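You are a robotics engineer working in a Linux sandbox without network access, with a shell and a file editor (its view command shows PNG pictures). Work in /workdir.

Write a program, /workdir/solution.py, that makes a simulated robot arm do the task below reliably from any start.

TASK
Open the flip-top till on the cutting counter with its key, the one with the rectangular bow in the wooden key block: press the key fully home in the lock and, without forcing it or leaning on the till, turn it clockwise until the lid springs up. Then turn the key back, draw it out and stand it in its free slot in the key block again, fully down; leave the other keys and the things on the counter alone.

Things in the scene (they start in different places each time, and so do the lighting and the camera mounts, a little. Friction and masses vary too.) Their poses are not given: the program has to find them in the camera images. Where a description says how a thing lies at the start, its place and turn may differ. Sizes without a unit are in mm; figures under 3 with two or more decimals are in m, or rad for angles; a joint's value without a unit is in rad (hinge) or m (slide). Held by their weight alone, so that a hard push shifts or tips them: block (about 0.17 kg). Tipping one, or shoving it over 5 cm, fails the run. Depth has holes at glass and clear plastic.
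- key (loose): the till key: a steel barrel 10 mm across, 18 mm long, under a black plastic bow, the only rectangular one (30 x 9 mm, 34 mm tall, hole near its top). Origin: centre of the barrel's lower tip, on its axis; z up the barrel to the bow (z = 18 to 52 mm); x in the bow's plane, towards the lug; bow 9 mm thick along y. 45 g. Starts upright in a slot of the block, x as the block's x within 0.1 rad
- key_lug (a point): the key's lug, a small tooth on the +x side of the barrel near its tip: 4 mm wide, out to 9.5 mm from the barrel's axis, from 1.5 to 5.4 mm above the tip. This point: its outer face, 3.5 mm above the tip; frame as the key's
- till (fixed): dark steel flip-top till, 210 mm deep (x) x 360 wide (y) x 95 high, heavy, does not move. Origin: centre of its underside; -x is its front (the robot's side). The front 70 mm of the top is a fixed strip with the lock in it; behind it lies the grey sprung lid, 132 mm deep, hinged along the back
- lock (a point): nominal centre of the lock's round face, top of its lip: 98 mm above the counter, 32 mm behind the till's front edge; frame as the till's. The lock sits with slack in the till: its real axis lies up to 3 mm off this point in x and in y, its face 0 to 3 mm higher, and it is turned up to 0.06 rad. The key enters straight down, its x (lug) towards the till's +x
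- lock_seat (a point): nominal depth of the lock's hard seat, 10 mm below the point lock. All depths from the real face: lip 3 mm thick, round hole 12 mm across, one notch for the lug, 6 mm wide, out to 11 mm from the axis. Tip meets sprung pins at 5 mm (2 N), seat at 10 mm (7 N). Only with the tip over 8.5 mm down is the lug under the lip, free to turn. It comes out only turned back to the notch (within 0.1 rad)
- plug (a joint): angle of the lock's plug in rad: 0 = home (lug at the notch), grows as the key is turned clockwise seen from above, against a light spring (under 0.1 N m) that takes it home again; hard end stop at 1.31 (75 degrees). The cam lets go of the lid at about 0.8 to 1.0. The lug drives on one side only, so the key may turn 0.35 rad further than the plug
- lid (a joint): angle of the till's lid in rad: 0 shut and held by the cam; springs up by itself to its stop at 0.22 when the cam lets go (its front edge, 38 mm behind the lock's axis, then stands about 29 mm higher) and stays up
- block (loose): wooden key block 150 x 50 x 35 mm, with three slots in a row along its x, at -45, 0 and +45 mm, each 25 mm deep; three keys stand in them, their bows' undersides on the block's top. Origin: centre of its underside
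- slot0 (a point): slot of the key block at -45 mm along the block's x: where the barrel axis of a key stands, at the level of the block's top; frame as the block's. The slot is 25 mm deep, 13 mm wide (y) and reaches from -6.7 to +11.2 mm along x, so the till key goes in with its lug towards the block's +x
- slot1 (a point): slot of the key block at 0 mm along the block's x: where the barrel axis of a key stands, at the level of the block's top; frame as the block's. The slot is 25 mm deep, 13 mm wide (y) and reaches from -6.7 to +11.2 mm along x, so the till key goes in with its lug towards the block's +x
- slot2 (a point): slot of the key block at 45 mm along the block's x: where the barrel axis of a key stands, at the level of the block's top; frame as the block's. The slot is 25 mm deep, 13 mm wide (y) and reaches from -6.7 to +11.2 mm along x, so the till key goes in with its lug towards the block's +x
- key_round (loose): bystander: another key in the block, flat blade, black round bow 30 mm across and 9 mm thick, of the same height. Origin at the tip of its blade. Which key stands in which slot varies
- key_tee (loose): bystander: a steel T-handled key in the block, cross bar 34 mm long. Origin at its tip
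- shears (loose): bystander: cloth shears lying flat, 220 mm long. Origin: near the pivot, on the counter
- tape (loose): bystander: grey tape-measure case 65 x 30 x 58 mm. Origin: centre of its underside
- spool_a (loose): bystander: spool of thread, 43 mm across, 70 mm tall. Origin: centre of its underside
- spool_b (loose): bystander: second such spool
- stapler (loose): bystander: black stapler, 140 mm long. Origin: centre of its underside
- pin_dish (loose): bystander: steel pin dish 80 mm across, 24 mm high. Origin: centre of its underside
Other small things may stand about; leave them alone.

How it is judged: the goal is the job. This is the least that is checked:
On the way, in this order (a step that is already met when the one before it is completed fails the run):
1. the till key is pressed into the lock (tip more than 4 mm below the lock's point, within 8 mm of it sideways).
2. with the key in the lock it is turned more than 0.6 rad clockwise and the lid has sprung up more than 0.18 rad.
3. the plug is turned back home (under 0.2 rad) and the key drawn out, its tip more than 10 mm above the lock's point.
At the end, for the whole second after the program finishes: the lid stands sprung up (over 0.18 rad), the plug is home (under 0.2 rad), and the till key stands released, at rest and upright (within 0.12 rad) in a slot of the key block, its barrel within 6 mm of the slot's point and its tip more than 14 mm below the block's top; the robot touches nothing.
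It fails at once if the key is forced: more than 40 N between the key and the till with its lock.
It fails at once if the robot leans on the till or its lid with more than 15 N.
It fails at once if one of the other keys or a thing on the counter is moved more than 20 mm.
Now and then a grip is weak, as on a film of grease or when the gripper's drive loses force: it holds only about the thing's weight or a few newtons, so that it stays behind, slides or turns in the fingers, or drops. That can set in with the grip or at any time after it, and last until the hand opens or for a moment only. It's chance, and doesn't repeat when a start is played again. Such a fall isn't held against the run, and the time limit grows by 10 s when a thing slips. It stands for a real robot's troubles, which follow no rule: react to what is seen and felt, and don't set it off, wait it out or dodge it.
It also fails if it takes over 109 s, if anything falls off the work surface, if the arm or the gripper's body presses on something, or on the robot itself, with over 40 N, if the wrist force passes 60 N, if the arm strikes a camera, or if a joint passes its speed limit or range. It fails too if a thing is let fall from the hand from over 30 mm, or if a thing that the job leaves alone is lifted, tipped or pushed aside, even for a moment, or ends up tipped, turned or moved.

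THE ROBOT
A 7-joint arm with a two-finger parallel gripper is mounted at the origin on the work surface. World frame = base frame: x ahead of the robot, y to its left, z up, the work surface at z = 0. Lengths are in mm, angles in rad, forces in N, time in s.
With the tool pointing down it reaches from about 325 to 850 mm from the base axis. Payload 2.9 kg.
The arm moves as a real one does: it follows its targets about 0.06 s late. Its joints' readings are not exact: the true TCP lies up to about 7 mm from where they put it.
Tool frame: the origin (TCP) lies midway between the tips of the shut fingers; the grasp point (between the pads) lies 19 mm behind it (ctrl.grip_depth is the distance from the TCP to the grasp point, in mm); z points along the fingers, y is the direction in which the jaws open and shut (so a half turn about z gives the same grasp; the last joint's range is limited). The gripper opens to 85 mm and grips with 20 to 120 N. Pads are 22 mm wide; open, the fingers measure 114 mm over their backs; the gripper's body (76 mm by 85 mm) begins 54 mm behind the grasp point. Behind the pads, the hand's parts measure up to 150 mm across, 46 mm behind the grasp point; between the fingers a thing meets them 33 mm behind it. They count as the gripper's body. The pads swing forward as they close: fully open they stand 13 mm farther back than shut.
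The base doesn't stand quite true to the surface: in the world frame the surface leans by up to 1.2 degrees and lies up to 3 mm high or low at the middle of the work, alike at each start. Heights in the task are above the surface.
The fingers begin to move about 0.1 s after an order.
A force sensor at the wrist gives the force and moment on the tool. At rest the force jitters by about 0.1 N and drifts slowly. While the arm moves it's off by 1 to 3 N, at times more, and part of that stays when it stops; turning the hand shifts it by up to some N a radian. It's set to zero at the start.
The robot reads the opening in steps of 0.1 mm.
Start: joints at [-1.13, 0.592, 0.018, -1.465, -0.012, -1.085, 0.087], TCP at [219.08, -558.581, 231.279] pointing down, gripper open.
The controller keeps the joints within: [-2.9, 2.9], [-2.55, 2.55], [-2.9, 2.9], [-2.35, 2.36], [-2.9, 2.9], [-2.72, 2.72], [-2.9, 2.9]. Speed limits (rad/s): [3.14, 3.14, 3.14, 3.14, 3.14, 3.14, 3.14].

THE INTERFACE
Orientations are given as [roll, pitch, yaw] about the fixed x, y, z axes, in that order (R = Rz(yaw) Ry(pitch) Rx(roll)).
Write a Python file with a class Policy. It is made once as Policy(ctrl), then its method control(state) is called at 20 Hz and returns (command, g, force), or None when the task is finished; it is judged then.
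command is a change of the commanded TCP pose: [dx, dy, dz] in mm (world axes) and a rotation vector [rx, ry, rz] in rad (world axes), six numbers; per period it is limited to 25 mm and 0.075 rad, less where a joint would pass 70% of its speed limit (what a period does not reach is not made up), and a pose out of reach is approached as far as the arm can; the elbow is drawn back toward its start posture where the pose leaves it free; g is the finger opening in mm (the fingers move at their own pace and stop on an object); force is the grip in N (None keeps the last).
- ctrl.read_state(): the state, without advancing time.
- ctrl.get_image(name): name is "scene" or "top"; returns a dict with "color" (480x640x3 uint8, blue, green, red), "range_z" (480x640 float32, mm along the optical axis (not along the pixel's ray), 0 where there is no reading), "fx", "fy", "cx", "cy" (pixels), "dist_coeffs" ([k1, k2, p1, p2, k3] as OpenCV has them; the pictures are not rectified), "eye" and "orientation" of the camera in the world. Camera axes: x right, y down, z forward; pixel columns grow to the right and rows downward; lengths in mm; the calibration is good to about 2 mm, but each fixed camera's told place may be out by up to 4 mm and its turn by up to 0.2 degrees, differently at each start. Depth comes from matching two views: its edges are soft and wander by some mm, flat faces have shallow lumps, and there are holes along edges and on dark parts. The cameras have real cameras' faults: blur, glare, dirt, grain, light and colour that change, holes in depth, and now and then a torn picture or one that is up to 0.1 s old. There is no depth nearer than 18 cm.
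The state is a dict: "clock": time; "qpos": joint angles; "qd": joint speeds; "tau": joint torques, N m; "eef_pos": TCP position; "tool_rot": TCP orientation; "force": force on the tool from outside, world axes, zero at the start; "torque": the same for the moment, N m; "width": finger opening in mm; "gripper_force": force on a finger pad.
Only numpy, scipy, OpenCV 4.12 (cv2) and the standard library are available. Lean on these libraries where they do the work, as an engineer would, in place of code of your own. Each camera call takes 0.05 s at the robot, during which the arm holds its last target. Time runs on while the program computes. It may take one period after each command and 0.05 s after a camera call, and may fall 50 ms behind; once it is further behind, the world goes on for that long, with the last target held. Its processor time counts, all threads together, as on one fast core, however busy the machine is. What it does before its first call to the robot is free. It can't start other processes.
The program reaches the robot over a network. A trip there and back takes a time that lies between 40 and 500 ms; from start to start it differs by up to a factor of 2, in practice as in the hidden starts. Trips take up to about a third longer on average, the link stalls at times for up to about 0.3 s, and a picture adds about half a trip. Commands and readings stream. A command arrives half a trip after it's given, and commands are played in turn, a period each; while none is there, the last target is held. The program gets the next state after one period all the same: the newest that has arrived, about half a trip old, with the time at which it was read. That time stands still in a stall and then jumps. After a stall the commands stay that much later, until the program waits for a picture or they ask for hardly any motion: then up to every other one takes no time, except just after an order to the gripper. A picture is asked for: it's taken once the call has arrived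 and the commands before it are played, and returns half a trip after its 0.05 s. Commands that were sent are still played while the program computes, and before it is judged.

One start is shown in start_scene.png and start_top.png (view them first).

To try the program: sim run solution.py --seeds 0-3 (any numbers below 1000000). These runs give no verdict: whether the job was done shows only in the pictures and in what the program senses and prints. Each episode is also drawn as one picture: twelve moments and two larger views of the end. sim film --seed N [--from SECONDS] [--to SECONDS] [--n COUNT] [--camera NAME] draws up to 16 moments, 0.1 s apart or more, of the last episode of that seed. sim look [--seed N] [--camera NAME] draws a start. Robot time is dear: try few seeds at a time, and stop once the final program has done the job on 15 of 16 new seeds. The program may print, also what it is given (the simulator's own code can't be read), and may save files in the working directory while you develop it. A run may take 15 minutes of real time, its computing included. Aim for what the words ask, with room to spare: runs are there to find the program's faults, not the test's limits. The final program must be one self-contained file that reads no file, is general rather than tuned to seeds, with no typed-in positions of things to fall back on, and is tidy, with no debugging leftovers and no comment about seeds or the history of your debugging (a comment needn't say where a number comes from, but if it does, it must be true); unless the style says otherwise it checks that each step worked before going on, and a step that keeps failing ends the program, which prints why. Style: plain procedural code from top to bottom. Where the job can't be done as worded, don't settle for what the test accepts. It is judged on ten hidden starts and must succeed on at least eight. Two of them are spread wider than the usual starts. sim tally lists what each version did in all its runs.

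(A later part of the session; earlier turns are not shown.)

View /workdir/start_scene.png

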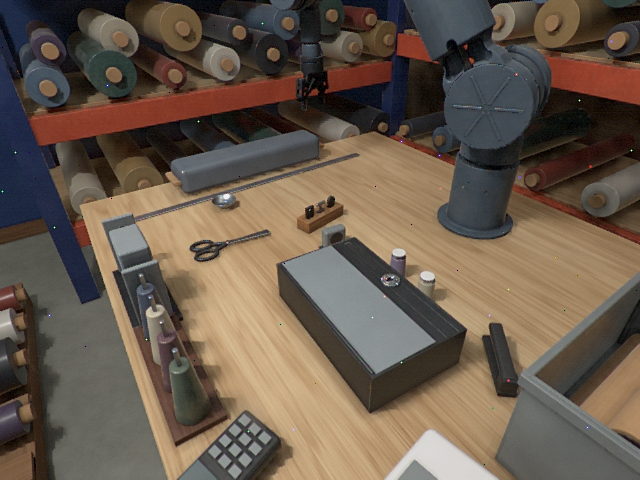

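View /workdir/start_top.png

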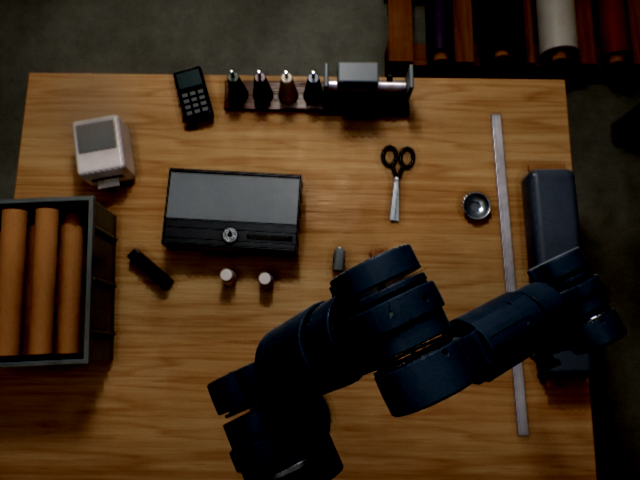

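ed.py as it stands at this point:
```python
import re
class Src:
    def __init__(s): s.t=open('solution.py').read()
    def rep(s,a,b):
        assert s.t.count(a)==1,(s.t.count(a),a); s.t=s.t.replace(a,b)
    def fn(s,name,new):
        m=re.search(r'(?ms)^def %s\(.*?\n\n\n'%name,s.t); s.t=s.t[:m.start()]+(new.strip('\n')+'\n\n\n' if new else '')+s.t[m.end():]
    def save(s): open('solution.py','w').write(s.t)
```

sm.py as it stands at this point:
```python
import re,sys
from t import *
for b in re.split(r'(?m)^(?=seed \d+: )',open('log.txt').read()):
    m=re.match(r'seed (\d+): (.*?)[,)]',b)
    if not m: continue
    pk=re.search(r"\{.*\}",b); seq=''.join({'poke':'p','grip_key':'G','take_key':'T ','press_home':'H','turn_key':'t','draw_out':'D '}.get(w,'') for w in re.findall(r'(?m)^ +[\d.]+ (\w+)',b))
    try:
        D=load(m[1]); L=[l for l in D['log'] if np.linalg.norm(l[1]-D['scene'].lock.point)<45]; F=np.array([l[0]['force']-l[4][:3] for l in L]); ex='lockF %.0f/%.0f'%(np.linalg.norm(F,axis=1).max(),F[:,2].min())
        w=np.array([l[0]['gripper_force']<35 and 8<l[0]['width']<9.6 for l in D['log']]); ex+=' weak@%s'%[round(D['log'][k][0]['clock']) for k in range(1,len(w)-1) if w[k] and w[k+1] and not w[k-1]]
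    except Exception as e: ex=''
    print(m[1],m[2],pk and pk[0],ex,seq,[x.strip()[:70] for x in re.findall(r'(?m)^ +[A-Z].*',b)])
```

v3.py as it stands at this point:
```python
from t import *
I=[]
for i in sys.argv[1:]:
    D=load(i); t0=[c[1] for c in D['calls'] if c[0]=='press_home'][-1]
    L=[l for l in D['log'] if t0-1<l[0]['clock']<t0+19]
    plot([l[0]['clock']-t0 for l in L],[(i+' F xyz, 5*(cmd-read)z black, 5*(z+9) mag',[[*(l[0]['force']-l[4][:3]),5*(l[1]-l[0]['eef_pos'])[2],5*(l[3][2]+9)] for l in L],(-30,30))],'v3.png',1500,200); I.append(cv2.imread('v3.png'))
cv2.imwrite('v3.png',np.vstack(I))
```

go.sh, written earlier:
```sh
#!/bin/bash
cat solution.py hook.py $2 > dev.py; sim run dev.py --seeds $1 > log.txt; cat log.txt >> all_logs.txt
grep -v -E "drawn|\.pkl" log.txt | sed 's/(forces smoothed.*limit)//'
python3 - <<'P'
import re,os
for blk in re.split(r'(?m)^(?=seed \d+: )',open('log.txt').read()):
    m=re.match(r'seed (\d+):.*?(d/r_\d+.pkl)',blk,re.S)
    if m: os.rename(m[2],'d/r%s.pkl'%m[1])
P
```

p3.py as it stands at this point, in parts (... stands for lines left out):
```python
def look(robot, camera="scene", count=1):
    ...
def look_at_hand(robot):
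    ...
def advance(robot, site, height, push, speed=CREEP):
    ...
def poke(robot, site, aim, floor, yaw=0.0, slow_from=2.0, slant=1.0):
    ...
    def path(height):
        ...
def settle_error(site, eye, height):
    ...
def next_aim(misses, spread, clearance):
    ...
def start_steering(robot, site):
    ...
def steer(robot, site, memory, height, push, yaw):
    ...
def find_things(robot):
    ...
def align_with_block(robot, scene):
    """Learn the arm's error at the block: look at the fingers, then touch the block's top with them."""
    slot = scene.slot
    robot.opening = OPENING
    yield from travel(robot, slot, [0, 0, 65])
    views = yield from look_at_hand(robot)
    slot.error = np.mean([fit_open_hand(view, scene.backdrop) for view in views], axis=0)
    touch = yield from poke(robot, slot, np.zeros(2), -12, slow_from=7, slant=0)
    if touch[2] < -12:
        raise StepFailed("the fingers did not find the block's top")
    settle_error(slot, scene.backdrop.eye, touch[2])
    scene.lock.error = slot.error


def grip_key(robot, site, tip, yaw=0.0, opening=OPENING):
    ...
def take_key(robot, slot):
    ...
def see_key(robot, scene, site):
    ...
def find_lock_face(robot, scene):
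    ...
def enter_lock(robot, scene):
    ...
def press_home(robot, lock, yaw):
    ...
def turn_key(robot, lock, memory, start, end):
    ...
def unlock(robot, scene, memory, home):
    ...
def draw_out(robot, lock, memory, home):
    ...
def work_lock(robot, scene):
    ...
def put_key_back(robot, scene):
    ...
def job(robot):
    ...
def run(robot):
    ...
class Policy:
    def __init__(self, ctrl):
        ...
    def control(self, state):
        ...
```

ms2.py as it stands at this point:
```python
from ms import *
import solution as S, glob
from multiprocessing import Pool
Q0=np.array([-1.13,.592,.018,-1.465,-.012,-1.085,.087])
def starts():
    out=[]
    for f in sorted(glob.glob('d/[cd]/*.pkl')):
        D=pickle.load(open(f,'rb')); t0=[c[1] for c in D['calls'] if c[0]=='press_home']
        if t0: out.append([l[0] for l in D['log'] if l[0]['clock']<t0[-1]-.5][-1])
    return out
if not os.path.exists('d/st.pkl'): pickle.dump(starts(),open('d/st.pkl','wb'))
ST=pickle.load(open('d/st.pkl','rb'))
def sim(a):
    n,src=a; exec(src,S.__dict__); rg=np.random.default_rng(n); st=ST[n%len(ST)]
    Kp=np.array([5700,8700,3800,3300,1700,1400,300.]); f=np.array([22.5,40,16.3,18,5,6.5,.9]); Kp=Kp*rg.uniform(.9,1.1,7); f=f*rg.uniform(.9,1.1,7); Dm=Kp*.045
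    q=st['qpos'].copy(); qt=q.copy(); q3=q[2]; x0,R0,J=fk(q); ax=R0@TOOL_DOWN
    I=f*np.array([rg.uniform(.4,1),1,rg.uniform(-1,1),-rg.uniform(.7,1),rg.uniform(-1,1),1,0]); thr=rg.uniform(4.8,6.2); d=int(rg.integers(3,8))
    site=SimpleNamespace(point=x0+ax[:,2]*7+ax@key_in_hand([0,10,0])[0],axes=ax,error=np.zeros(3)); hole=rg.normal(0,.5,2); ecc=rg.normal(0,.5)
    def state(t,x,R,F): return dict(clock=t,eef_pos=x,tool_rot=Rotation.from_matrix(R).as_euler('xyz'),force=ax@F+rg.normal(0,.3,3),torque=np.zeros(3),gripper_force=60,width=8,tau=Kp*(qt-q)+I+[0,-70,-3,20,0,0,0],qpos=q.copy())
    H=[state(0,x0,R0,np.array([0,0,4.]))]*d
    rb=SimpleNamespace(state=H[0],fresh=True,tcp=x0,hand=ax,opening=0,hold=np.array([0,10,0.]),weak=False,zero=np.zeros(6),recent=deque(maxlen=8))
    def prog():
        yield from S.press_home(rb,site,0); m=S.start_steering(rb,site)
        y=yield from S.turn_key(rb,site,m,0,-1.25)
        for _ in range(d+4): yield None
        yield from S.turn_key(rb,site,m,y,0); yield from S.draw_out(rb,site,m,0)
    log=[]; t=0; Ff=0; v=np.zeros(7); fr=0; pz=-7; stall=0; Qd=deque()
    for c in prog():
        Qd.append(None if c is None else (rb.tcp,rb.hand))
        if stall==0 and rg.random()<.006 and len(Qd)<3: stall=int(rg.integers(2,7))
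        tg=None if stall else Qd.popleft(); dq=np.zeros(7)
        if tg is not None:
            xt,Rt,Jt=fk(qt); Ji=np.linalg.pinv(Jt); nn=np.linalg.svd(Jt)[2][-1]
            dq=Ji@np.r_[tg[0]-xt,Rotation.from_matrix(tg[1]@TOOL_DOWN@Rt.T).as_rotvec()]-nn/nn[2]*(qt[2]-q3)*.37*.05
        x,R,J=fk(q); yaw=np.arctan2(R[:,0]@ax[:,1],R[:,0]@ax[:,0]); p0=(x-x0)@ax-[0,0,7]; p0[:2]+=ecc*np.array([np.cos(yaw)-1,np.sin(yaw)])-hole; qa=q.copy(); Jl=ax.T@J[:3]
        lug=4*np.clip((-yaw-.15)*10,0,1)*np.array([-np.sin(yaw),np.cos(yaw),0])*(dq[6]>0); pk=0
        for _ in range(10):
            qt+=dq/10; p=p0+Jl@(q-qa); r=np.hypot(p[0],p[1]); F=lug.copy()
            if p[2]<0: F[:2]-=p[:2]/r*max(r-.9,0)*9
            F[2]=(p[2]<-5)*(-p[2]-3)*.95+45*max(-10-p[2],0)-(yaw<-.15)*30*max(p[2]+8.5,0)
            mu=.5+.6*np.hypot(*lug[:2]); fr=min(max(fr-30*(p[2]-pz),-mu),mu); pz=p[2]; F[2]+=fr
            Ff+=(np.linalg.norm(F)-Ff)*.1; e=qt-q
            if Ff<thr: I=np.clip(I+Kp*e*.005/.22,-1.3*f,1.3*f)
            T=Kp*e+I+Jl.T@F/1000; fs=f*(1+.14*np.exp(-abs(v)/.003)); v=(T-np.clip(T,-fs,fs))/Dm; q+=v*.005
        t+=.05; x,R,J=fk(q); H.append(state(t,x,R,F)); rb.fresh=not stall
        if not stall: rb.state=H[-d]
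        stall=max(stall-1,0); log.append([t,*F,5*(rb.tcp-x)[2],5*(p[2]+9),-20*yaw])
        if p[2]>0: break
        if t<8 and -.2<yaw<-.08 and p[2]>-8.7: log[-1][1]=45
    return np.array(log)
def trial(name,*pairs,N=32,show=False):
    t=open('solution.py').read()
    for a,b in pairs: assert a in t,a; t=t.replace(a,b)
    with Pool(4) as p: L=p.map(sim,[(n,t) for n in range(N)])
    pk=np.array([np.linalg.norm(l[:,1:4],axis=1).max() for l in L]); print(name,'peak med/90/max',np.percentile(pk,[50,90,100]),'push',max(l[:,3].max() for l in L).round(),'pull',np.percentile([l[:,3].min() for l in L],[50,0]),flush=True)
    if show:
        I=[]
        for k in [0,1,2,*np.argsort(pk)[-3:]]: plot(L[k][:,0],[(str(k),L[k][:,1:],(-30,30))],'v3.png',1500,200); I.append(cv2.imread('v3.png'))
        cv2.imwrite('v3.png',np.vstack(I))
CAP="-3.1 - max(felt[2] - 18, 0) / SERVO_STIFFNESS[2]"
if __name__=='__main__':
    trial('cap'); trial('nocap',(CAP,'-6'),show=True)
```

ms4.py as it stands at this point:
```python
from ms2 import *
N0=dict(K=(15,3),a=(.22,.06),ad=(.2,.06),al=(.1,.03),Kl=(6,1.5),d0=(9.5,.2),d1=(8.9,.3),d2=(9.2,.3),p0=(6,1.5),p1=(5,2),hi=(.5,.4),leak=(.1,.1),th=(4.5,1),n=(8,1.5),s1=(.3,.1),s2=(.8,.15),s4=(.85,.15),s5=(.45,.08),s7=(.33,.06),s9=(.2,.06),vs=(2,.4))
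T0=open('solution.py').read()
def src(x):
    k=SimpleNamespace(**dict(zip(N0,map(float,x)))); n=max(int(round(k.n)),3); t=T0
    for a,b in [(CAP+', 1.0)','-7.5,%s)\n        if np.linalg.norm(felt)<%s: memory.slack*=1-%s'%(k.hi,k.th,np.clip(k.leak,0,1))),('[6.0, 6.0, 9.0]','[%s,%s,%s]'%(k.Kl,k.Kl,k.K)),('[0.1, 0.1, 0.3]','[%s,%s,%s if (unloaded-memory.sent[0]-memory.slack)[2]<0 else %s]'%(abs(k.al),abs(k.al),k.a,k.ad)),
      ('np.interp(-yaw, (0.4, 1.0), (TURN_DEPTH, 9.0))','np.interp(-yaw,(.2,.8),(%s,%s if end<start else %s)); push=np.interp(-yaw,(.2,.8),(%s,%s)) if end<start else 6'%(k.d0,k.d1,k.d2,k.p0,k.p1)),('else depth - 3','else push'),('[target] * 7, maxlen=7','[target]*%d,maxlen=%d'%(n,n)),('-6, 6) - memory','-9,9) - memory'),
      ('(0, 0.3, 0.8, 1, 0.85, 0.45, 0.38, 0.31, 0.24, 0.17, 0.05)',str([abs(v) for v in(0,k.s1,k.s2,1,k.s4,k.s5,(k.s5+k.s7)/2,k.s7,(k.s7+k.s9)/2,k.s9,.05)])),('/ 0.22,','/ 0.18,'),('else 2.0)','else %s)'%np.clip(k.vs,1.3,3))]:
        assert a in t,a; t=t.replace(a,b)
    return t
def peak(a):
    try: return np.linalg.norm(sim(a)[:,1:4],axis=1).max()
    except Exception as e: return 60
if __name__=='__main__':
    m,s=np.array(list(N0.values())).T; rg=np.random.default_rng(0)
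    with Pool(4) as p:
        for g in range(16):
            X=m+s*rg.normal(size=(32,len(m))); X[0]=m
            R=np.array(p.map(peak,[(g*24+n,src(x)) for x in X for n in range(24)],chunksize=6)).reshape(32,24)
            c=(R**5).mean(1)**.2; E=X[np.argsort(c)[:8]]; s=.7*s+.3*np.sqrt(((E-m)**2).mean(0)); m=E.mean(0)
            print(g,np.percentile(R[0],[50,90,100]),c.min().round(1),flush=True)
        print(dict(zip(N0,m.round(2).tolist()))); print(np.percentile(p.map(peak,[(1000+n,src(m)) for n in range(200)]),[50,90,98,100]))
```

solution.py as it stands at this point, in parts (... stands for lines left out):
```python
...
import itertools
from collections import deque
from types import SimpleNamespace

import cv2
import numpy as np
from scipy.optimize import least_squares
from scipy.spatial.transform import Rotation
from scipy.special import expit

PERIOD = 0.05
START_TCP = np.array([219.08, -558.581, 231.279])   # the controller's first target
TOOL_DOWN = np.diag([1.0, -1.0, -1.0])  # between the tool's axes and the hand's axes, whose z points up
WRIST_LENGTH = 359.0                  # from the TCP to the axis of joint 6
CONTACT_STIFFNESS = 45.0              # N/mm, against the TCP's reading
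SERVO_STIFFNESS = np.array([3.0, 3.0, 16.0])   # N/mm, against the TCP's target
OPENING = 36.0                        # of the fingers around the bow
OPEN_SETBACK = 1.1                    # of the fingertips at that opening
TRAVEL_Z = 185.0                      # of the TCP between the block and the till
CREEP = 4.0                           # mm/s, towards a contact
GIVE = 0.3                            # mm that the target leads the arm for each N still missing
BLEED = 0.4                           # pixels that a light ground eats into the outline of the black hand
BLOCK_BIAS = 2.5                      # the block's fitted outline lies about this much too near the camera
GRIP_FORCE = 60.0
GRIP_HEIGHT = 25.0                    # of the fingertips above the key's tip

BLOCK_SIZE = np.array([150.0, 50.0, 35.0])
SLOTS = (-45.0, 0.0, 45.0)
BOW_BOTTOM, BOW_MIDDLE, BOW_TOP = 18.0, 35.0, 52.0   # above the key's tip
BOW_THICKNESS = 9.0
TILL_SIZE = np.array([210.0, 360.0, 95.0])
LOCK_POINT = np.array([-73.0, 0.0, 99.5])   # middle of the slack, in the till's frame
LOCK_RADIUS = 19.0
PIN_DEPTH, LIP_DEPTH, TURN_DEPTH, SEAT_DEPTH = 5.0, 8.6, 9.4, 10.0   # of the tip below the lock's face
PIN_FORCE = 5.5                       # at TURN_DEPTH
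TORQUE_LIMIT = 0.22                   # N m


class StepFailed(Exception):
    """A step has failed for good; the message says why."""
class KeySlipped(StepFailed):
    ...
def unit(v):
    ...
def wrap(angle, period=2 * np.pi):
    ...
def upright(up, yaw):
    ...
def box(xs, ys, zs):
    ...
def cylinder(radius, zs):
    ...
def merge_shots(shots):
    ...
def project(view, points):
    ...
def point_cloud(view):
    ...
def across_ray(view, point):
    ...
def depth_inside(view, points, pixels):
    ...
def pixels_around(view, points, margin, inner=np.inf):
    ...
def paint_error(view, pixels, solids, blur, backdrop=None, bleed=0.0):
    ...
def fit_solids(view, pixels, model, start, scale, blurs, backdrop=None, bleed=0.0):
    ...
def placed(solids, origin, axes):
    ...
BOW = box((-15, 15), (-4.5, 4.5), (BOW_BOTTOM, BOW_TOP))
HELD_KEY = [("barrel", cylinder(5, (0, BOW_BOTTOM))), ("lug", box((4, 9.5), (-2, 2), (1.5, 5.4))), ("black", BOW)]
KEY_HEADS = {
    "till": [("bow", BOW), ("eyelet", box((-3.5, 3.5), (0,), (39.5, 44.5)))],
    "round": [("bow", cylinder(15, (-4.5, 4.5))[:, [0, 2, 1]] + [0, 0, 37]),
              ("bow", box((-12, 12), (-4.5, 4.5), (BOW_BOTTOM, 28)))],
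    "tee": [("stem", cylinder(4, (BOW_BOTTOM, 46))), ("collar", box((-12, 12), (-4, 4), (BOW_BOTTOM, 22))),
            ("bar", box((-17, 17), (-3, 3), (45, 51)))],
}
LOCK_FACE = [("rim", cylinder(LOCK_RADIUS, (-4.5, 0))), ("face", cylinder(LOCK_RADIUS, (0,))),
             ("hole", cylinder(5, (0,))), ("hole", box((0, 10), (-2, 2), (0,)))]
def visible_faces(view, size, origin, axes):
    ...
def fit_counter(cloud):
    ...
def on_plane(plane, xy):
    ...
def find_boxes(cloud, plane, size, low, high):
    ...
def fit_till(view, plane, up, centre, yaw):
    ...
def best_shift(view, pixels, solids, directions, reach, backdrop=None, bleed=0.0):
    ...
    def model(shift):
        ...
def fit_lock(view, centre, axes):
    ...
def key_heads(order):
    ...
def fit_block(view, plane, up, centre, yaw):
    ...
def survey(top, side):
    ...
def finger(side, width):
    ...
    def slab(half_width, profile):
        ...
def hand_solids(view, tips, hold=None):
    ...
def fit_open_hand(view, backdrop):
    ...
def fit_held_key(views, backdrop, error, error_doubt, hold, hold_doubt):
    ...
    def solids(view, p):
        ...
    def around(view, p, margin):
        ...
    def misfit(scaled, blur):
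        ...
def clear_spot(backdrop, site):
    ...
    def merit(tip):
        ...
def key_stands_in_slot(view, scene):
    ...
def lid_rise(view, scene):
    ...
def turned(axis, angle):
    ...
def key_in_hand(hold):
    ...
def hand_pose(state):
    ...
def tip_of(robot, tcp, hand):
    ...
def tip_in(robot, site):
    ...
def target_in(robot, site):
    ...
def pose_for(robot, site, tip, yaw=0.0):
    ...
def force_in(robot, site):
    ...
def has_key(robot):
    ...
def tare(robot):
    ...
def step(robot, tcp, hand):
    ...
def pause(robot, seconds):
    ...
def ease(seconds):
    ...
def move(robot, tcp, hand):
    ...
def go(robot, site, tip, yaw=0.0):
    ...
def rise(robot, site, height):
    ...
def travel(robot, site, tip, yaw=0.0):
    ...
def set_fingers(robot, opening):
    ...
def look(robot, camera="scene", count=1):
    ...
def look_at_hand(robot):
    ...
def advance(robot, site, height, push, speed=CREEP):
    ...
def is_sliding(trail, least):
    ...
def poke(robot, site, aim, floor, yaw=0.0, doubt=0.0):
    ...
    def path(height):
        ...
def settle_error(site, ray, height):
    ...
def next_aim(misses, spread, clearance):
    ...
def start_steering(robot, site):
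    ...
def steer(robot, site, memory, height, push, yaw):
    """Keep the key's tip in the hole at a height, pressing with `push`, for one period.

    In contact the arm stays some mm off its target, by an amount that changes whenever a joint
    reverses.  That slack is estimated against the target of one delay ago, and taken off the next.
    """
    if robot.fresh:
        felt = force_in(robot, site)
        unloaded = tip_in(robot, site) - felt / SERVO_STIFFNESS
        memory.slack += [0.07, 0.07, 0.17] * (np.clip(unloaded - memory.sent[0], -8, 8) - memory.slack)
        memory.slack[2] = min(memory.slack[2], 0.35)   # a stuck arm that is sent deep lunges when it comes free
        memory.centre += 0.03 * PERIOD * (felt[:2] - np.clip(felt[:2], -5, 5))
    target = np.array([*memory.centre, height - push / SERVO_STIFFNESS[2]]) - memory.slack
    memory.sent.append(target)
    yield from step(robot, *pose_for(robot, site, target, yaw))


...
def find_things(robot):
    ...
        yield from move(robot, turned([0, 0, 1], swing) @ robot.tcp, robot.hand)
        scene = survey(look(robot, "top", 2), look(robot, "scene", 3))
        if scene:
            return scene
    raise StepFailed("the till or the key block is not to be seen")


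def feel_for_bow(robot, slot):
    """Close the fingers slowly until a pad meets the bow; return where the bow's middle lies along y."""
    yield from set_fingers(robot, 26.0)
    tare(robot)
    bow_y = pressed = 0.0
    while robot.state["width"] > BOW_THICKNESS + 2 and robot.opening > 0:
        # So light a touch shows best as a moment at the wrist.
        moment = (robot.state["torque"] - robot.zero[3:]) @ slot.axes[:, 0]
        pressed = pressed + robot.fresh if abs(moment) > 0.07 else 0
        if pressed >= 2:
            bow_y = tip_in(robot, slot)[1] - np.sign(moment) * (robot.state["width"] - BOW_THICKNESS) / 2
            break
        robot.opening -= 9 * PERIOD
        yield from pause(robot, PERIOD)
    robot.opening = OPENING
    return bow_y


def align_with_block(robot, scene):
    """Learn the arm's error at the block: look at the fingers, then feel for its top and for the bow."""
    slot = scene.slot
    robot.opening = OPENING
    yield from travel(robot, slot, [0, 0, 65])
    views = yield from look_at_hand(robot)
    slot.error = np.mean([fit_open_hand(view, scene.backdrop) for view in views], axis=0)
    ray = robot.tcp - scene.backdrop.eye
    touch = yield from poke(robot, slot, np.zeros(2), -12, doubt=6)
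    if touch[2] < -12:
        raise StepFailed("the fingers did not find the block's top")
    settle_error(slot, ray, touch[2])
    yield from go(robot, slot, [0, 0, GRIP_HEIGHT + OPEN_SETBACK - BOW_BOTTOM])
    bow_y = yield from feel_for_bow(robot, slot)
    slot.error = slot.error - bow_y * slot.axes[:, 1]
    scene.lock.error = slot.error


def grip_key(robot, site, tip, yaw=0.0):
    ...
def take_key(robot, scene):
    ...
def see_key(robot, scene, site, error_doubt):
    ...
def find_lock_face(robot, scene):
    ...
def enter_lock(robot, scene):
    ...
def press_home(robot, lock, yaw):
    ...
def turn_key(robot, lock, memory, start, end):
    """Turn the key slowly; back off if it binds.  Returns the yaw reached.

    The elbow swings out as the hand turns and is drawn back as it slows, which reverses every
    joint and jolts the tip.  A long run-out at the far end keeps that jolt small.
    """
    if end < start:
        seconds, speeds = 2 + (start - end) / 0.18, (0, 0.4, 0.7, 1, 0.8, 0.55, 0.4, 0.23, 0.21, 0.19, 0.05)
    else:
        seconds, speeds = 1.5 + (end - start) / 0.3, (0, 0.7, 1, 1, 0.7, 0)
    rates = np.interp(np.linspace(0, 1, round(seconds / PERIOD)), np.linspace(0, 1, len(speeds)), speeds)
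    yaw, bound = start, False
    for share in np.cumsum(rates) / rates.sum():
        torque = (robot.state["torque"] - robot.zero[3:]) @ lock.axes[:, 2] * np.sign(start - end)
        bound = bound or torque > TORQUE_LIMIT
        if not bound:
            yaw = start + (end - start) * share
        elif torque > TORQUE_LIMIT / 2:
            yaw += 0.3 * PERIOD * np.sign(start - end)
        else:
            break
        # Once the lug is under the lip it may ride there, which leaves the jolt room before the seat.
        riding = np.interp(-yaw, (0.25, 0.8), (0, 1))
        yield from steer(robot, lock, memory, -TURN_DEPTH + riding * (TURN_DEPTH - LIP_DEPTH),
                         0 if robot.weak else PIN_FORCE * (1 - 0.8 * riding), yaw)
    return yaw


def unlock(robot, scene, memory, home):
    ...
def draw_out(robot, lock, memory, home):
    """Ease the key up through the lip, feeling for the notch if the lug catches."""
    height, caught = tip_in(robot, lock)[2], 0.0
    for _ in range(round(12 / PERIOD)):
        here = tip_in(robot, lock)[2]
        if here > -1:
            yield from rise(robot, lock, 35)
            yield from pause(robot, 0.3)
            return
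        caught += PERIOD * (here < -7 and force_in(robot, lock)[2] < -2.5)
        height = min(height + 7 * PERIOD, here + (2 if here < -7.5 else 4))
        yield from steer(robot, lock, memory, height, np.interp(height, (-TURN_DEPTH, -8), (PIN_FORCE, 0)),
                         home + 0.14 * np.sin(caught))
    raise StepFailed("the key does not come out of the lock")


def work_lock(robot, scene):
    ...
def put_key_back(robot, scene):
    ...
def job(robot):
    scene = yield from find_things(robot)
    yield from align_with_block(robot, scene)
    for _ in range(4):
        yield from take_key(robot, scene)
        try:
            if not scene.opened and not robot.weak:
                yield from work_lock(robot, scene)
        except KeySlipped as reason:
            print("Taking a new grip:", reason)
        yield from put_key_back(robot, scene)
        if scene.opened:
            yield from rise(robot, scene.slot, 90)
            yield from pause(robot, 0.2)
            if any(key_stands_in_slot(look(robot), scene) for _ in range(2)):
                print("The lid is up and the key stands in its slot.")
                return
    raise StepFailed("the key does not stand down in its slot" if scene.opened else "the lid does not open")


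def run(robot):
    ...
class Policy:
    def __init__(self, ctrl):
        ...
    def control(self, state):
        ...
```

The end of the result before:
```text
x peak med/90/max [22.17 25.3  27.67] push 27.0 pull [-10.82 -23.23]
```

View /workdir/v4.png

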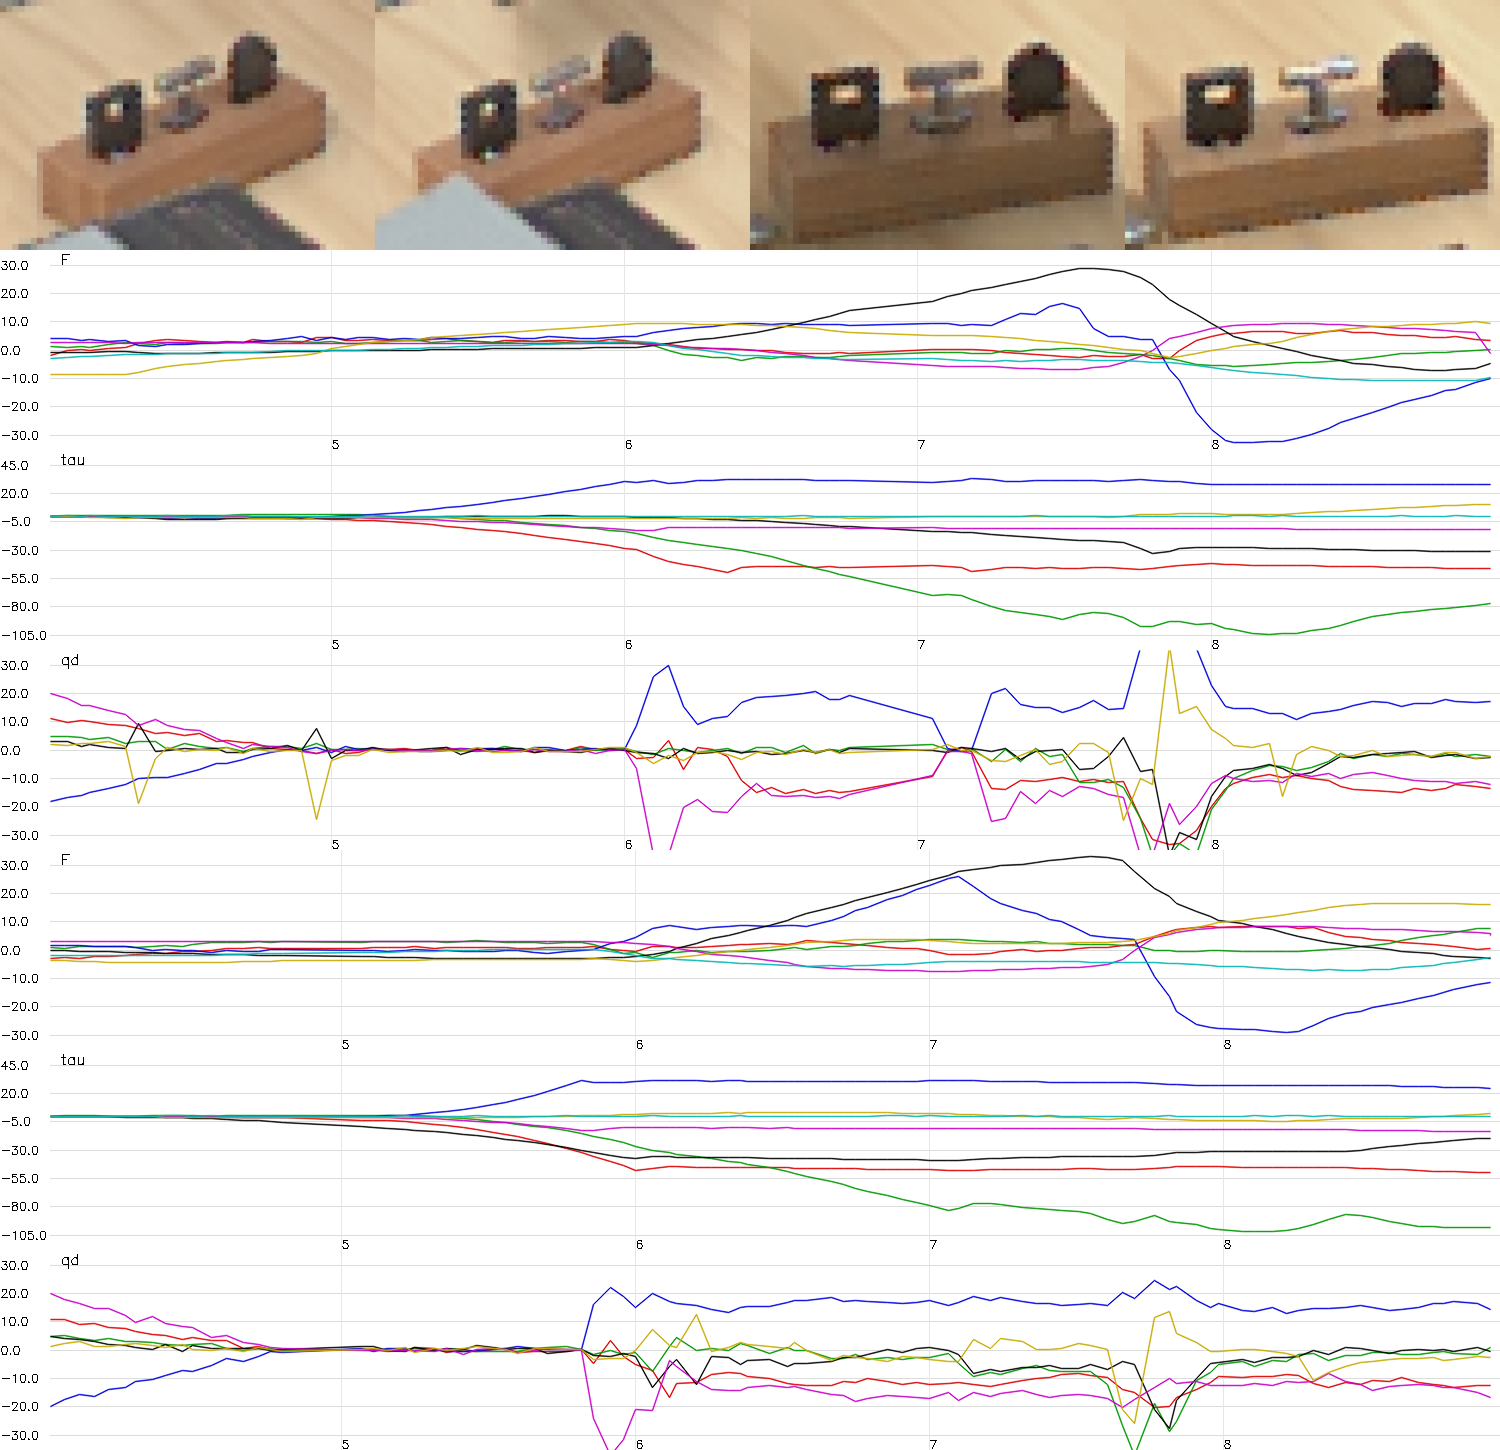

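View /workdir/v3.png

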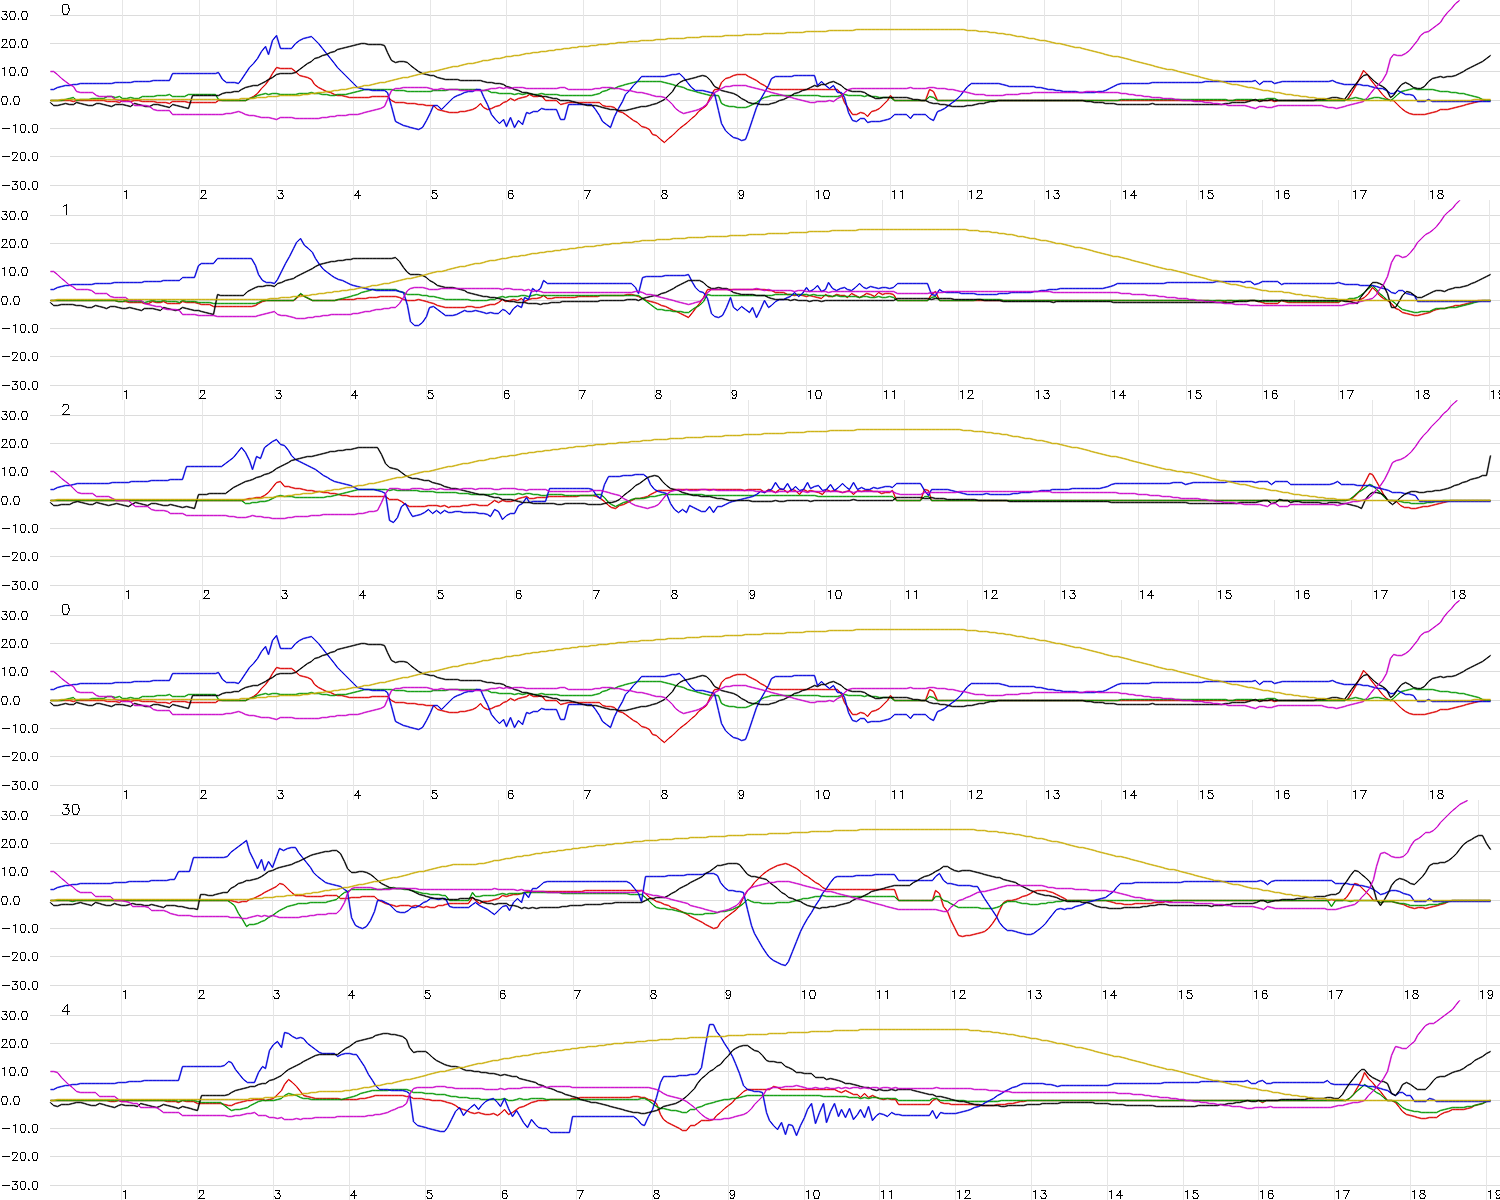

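```bash
cd /workdir; python3 - <<'E'
from ed import *
s=Src()
s.fn('feel_for_bow','')
s.t=re.sub(r"    yield from go\(robot, slot, \[0, 0, GRIP_HEIGHT.*\n.*\n.*\n","",s.t)
s.rep("then feel for its top and for the bow.","then touch the block's top with them.")
s.rep("BOW_THICKNESS = 9.0\n","")
s.rep("        if here > -1:\n","        if here > 2:\n")
s.rep("height + 7 * PERIOD, here + (2 if here < -7.5 else 4))","height + (7 if here < -7.5 else 11) * PERIOD, here + (2 if here < -7.5 else 6))")
s.save()
t=open('ms2.py').read()
t=t.replace("Kp*e*.005/.22","Kp*e*.005/np.where(abs(v)<.002,Ts,.2)").replace("thr=rg.uniform(4.8,6.2)","thr=rg.uniform(4.3,5.8); Ts=rg.uniform(.6,3)").replace("-(yaw<-.15)*30*max(p[2]+8.5,0)","-(yaw<-.15)*26*max(p[2]+8.5,0)")
open('ms2.py','w').write(t)
E
cat > ms4.py <<'E'
from ms2 import *
N0=dict(K=(16,3),a=(.17,.04),al=(.07,.02),Kl=(3.5,.7),d0=(9.35,.15),d1=(8.7,.3),p1=(.3,.25),hi=(.35,.3),cap=(-5.5,.4),s1=(.4,.1),s2=(.8,.15),s4=(.75,.15),s5=(.45,.06),s7=(.38,.05),s9=(.3,.05),r0=(.25,.07),r1=(.8,.15),T=(.18,.015))
T0=open('solution.py').read()
def src(x):
    k=SimpleNamespace(**dict(zip(N0,map(float,x)))); t=T0
    for a,b in [('slack[2], 0.35)','slack[2],%s)'%k.hi),('[3.0, 3.0, 16.0]','[%s,%s,%s]'%(k.Kl,k.Kl,k.K)),('[0.07, 0.07, 0.17]','[%s,%s,%s]'%(abs(k.al),abs(k.al),k.a)),
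      ('8.6, 9.4, 10.0','%s,%s,10.'%(k.d1,k.d0)),('1 - 0.8 * riding','1-%s*riding'%(1-k.p1)),('(0.25, 0.8), (0, 1)','(%s,%s),(0,1)'%(k.r0,max(k.r1,k.r0+.1))),
      ("    memory.sent.append(target)","    target[2]=min(target[2],max(%s,height+3))\n    memory.sent.append(target)"%k.cap),
      ('0.18, (0, 0.4, 0.7, 1, 0.8, 0.55, 0.4, 0.23, 0.21, 0.19, 0.05)',str(max(k.T,.16))+','+str([abs(v) for v in(0,k.s1,k.s2,1,k.s4,k.s5,(k.s5+k.s7)/2,k.s7,(k.s7+k.s9)/2,k.s9,.05)]))]:
        assert a in t,a; t=t.replace(a,b)
    return t
def peak(a):
    try:
        l=sim(a); F=np.linalg.norm(l[:,1:4],axis=1); k=l[:,6].argmax(); mid=l[:,6]>5; i=np.arange(len(l))
        return F[~mid&(i<k)].max(),F[mid].max(),F[~mid&(i>k)].max()
    except Exception as e: return 60,60,60
if __name__=='__main__':
    m,s=np.array(list(N0.values())).T; rg=np.random.default_rng(0)
    with Pool(4) as p:
        for t in(T0,src(m)): print(np.percentile(p.map(peak,[(1000+n,t) for n in range(100)]),[50,90,100],axis=0).T.ravel())
        for g in range(14):
            X=m+s*rg.normal(size=(32,len(m))); X[0]=m
            R=np.array(p.map(peak,[(g*24+n,src(x)) for x in X for n in range(24)],chunksize=6)).reshape(32,24,3)
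            c=(R**5).mean((1,2))**.2; E=X[np.argsort(c)[:8]]; s=.7*s+.3*np.sqrt(((E-m)**2).mean(0)); m=E.mean(0)
        print(dict(zip(N0,m.round(3).tolist()))); print(np.percentile(p.map(peak,[(1000+n,src(m)) for n in range(200)]),[50,90,100],axis=0).T.ravel())
E
time python3 ms4.py
```

```text
[21.04 25.51 29.15 14.97 24.03 32.2  10.84 12.5  14.35]
[19.99 24.55 27.96 13.35 20.71 28.64 10.71 12.38 13.25]
{'K': 20.616, 'a': 0.142, 'al': 0.065, 'Kl': 4.188, 'd0': 9.215, 'd1': 8.65, 'p1': 0.461, 'hi': -0.3, 'cap': -5.31, 's1': 0.331, 's2': 1.143, 's4': 0.623, 's5': 0.484, 's7': 0.423, 's9': 0.349, 'r0': 0.261, 'r1': 0.77, 'T': 0.193}
[17.69 23.91 45.66 11.55 15.15 28.74 10.97 12.7  16.89]

real	14m38.383s
user	57m47.938s
sys	0m1.252s
```

```bash
cd /workdir; python3 - <<'E'
from ed import *
s=Src()
s.rep('slack[2], 0.35)','slack[2], 0)'); s.rep('[3.0, 3.0, 16.0]','[4.0, 4.0, 19.0]'); s.rep('[0.07, 0.07, 0.17]','[0.065, 0.065, 0.15]'); s.rep('1 - 0.8 * riding','1 - 0.55 * riding')
s.rep("    memory.sent.append(target)","    target[2] = min(target[2], height + 3.2)   # the slack can vanish at once, which tugs the lug against the lip\n    memory.sent.append(target)")
s.rep("height + 3.2)","max(height, -LIP_DEPTH) + 3.2)")
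s.rep("    target[2] = min(target[2], max(height, -LIP_DEPTH) + 3.2)   # the slack can vanish at once, which tugs the lug against the lip\n","    # The slack can vanish at once, and a high target then tugs the lug against the lip.\n    target[2] = min(target[2], max(height, -LIP_DEPTH) + 3.2)\n")
s.rep('0.18, (0, 0.4, 0.7, 1, 0.8, 0.55, 0.4, 0.23, 0.21, 0.19, 0.05)','0.19, (0, 0.33, 1, 1, 0.65, 0.48, 0.45, 0.42, 0.39, 0.35, 0.05)')
s.rep('''                return
    raise StepFailed("the key does not stand''','''                return
        if robot.state["clock"] > LAST_TRY:
            break
    raise StepFailed("the key does not stand''')
s.rep("PERIOD = 0.05\n","PERIOD = 0.05\nLAST_TRY = 85.0                       # s; later there is no time to take the key once more\n")
s.save()
E
python3 -c "
from ms2 import *
trial('new',N=200)"; ./go.sh 22,30,32-37 >/dev/null; python3 sm.py;  python3 v3.py 22 30 32 33 34 35 36 37
```

View /workdir/v3.png

```text
new peak med/90/max [20.73 24.45 30.27] push 29.0 pull [ -9.85 -17.96]
22 ran (61.53 s {'wrist_N': 30.26, 'joint_speed': 0.32} lockF 30/-30 weak@[] pGT ppHttD p ['The lid is up and the key stands in its slot.']
30 ran (63.78 s {'wrist_N': 38.08, 'joint_speed': 0.25} lockF 38/-37 weak@[] pGT ppHttD p ['The lid is up and the key stands in its slot.']
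32 ran (69.13 s {'wrist_N': 24.49, 'joint_speed': 0.39} lockF 24/-23 weak@[14] pGGT pppHttD p ['The lid is up and the key stands in its slot.']
33 ran (64.25 s {'wrist_N': 27.68, 'joint_speed': 0.33} lockF 28/-26 weak@[] pGT ppHttD p ['The lid is up and the key stands in its slot.']
34 ran (64.72 s {'wrist_N': 31.73, 'joint_speed': 0.34} lockF 32/-31 weak@[] pGT pppHttD p ['The lid is up and the key stands in its slot.']
35 ran (62.33 s {'wrist_N': 28.09, 'joint_speed': 0.31} lockF 28/-28 weak@[] pGT ppHttD p ['The lid is up and the key stands in its slot.']
36 ran (64.92 s {'wrist_N': 32.32, 'joint_speed': 0.33} lockF 33/-32 weak@[14] pGT ppHttD p ['The lid is up and the key stands in its slot.']
37 ran (66.83 s {'wrist_N': 27.83, 'joint_speed': 0.31} lockF 21/-20 weak@[] pGT ppHttD p ['The lid is up and the key stands in its slot.']
```

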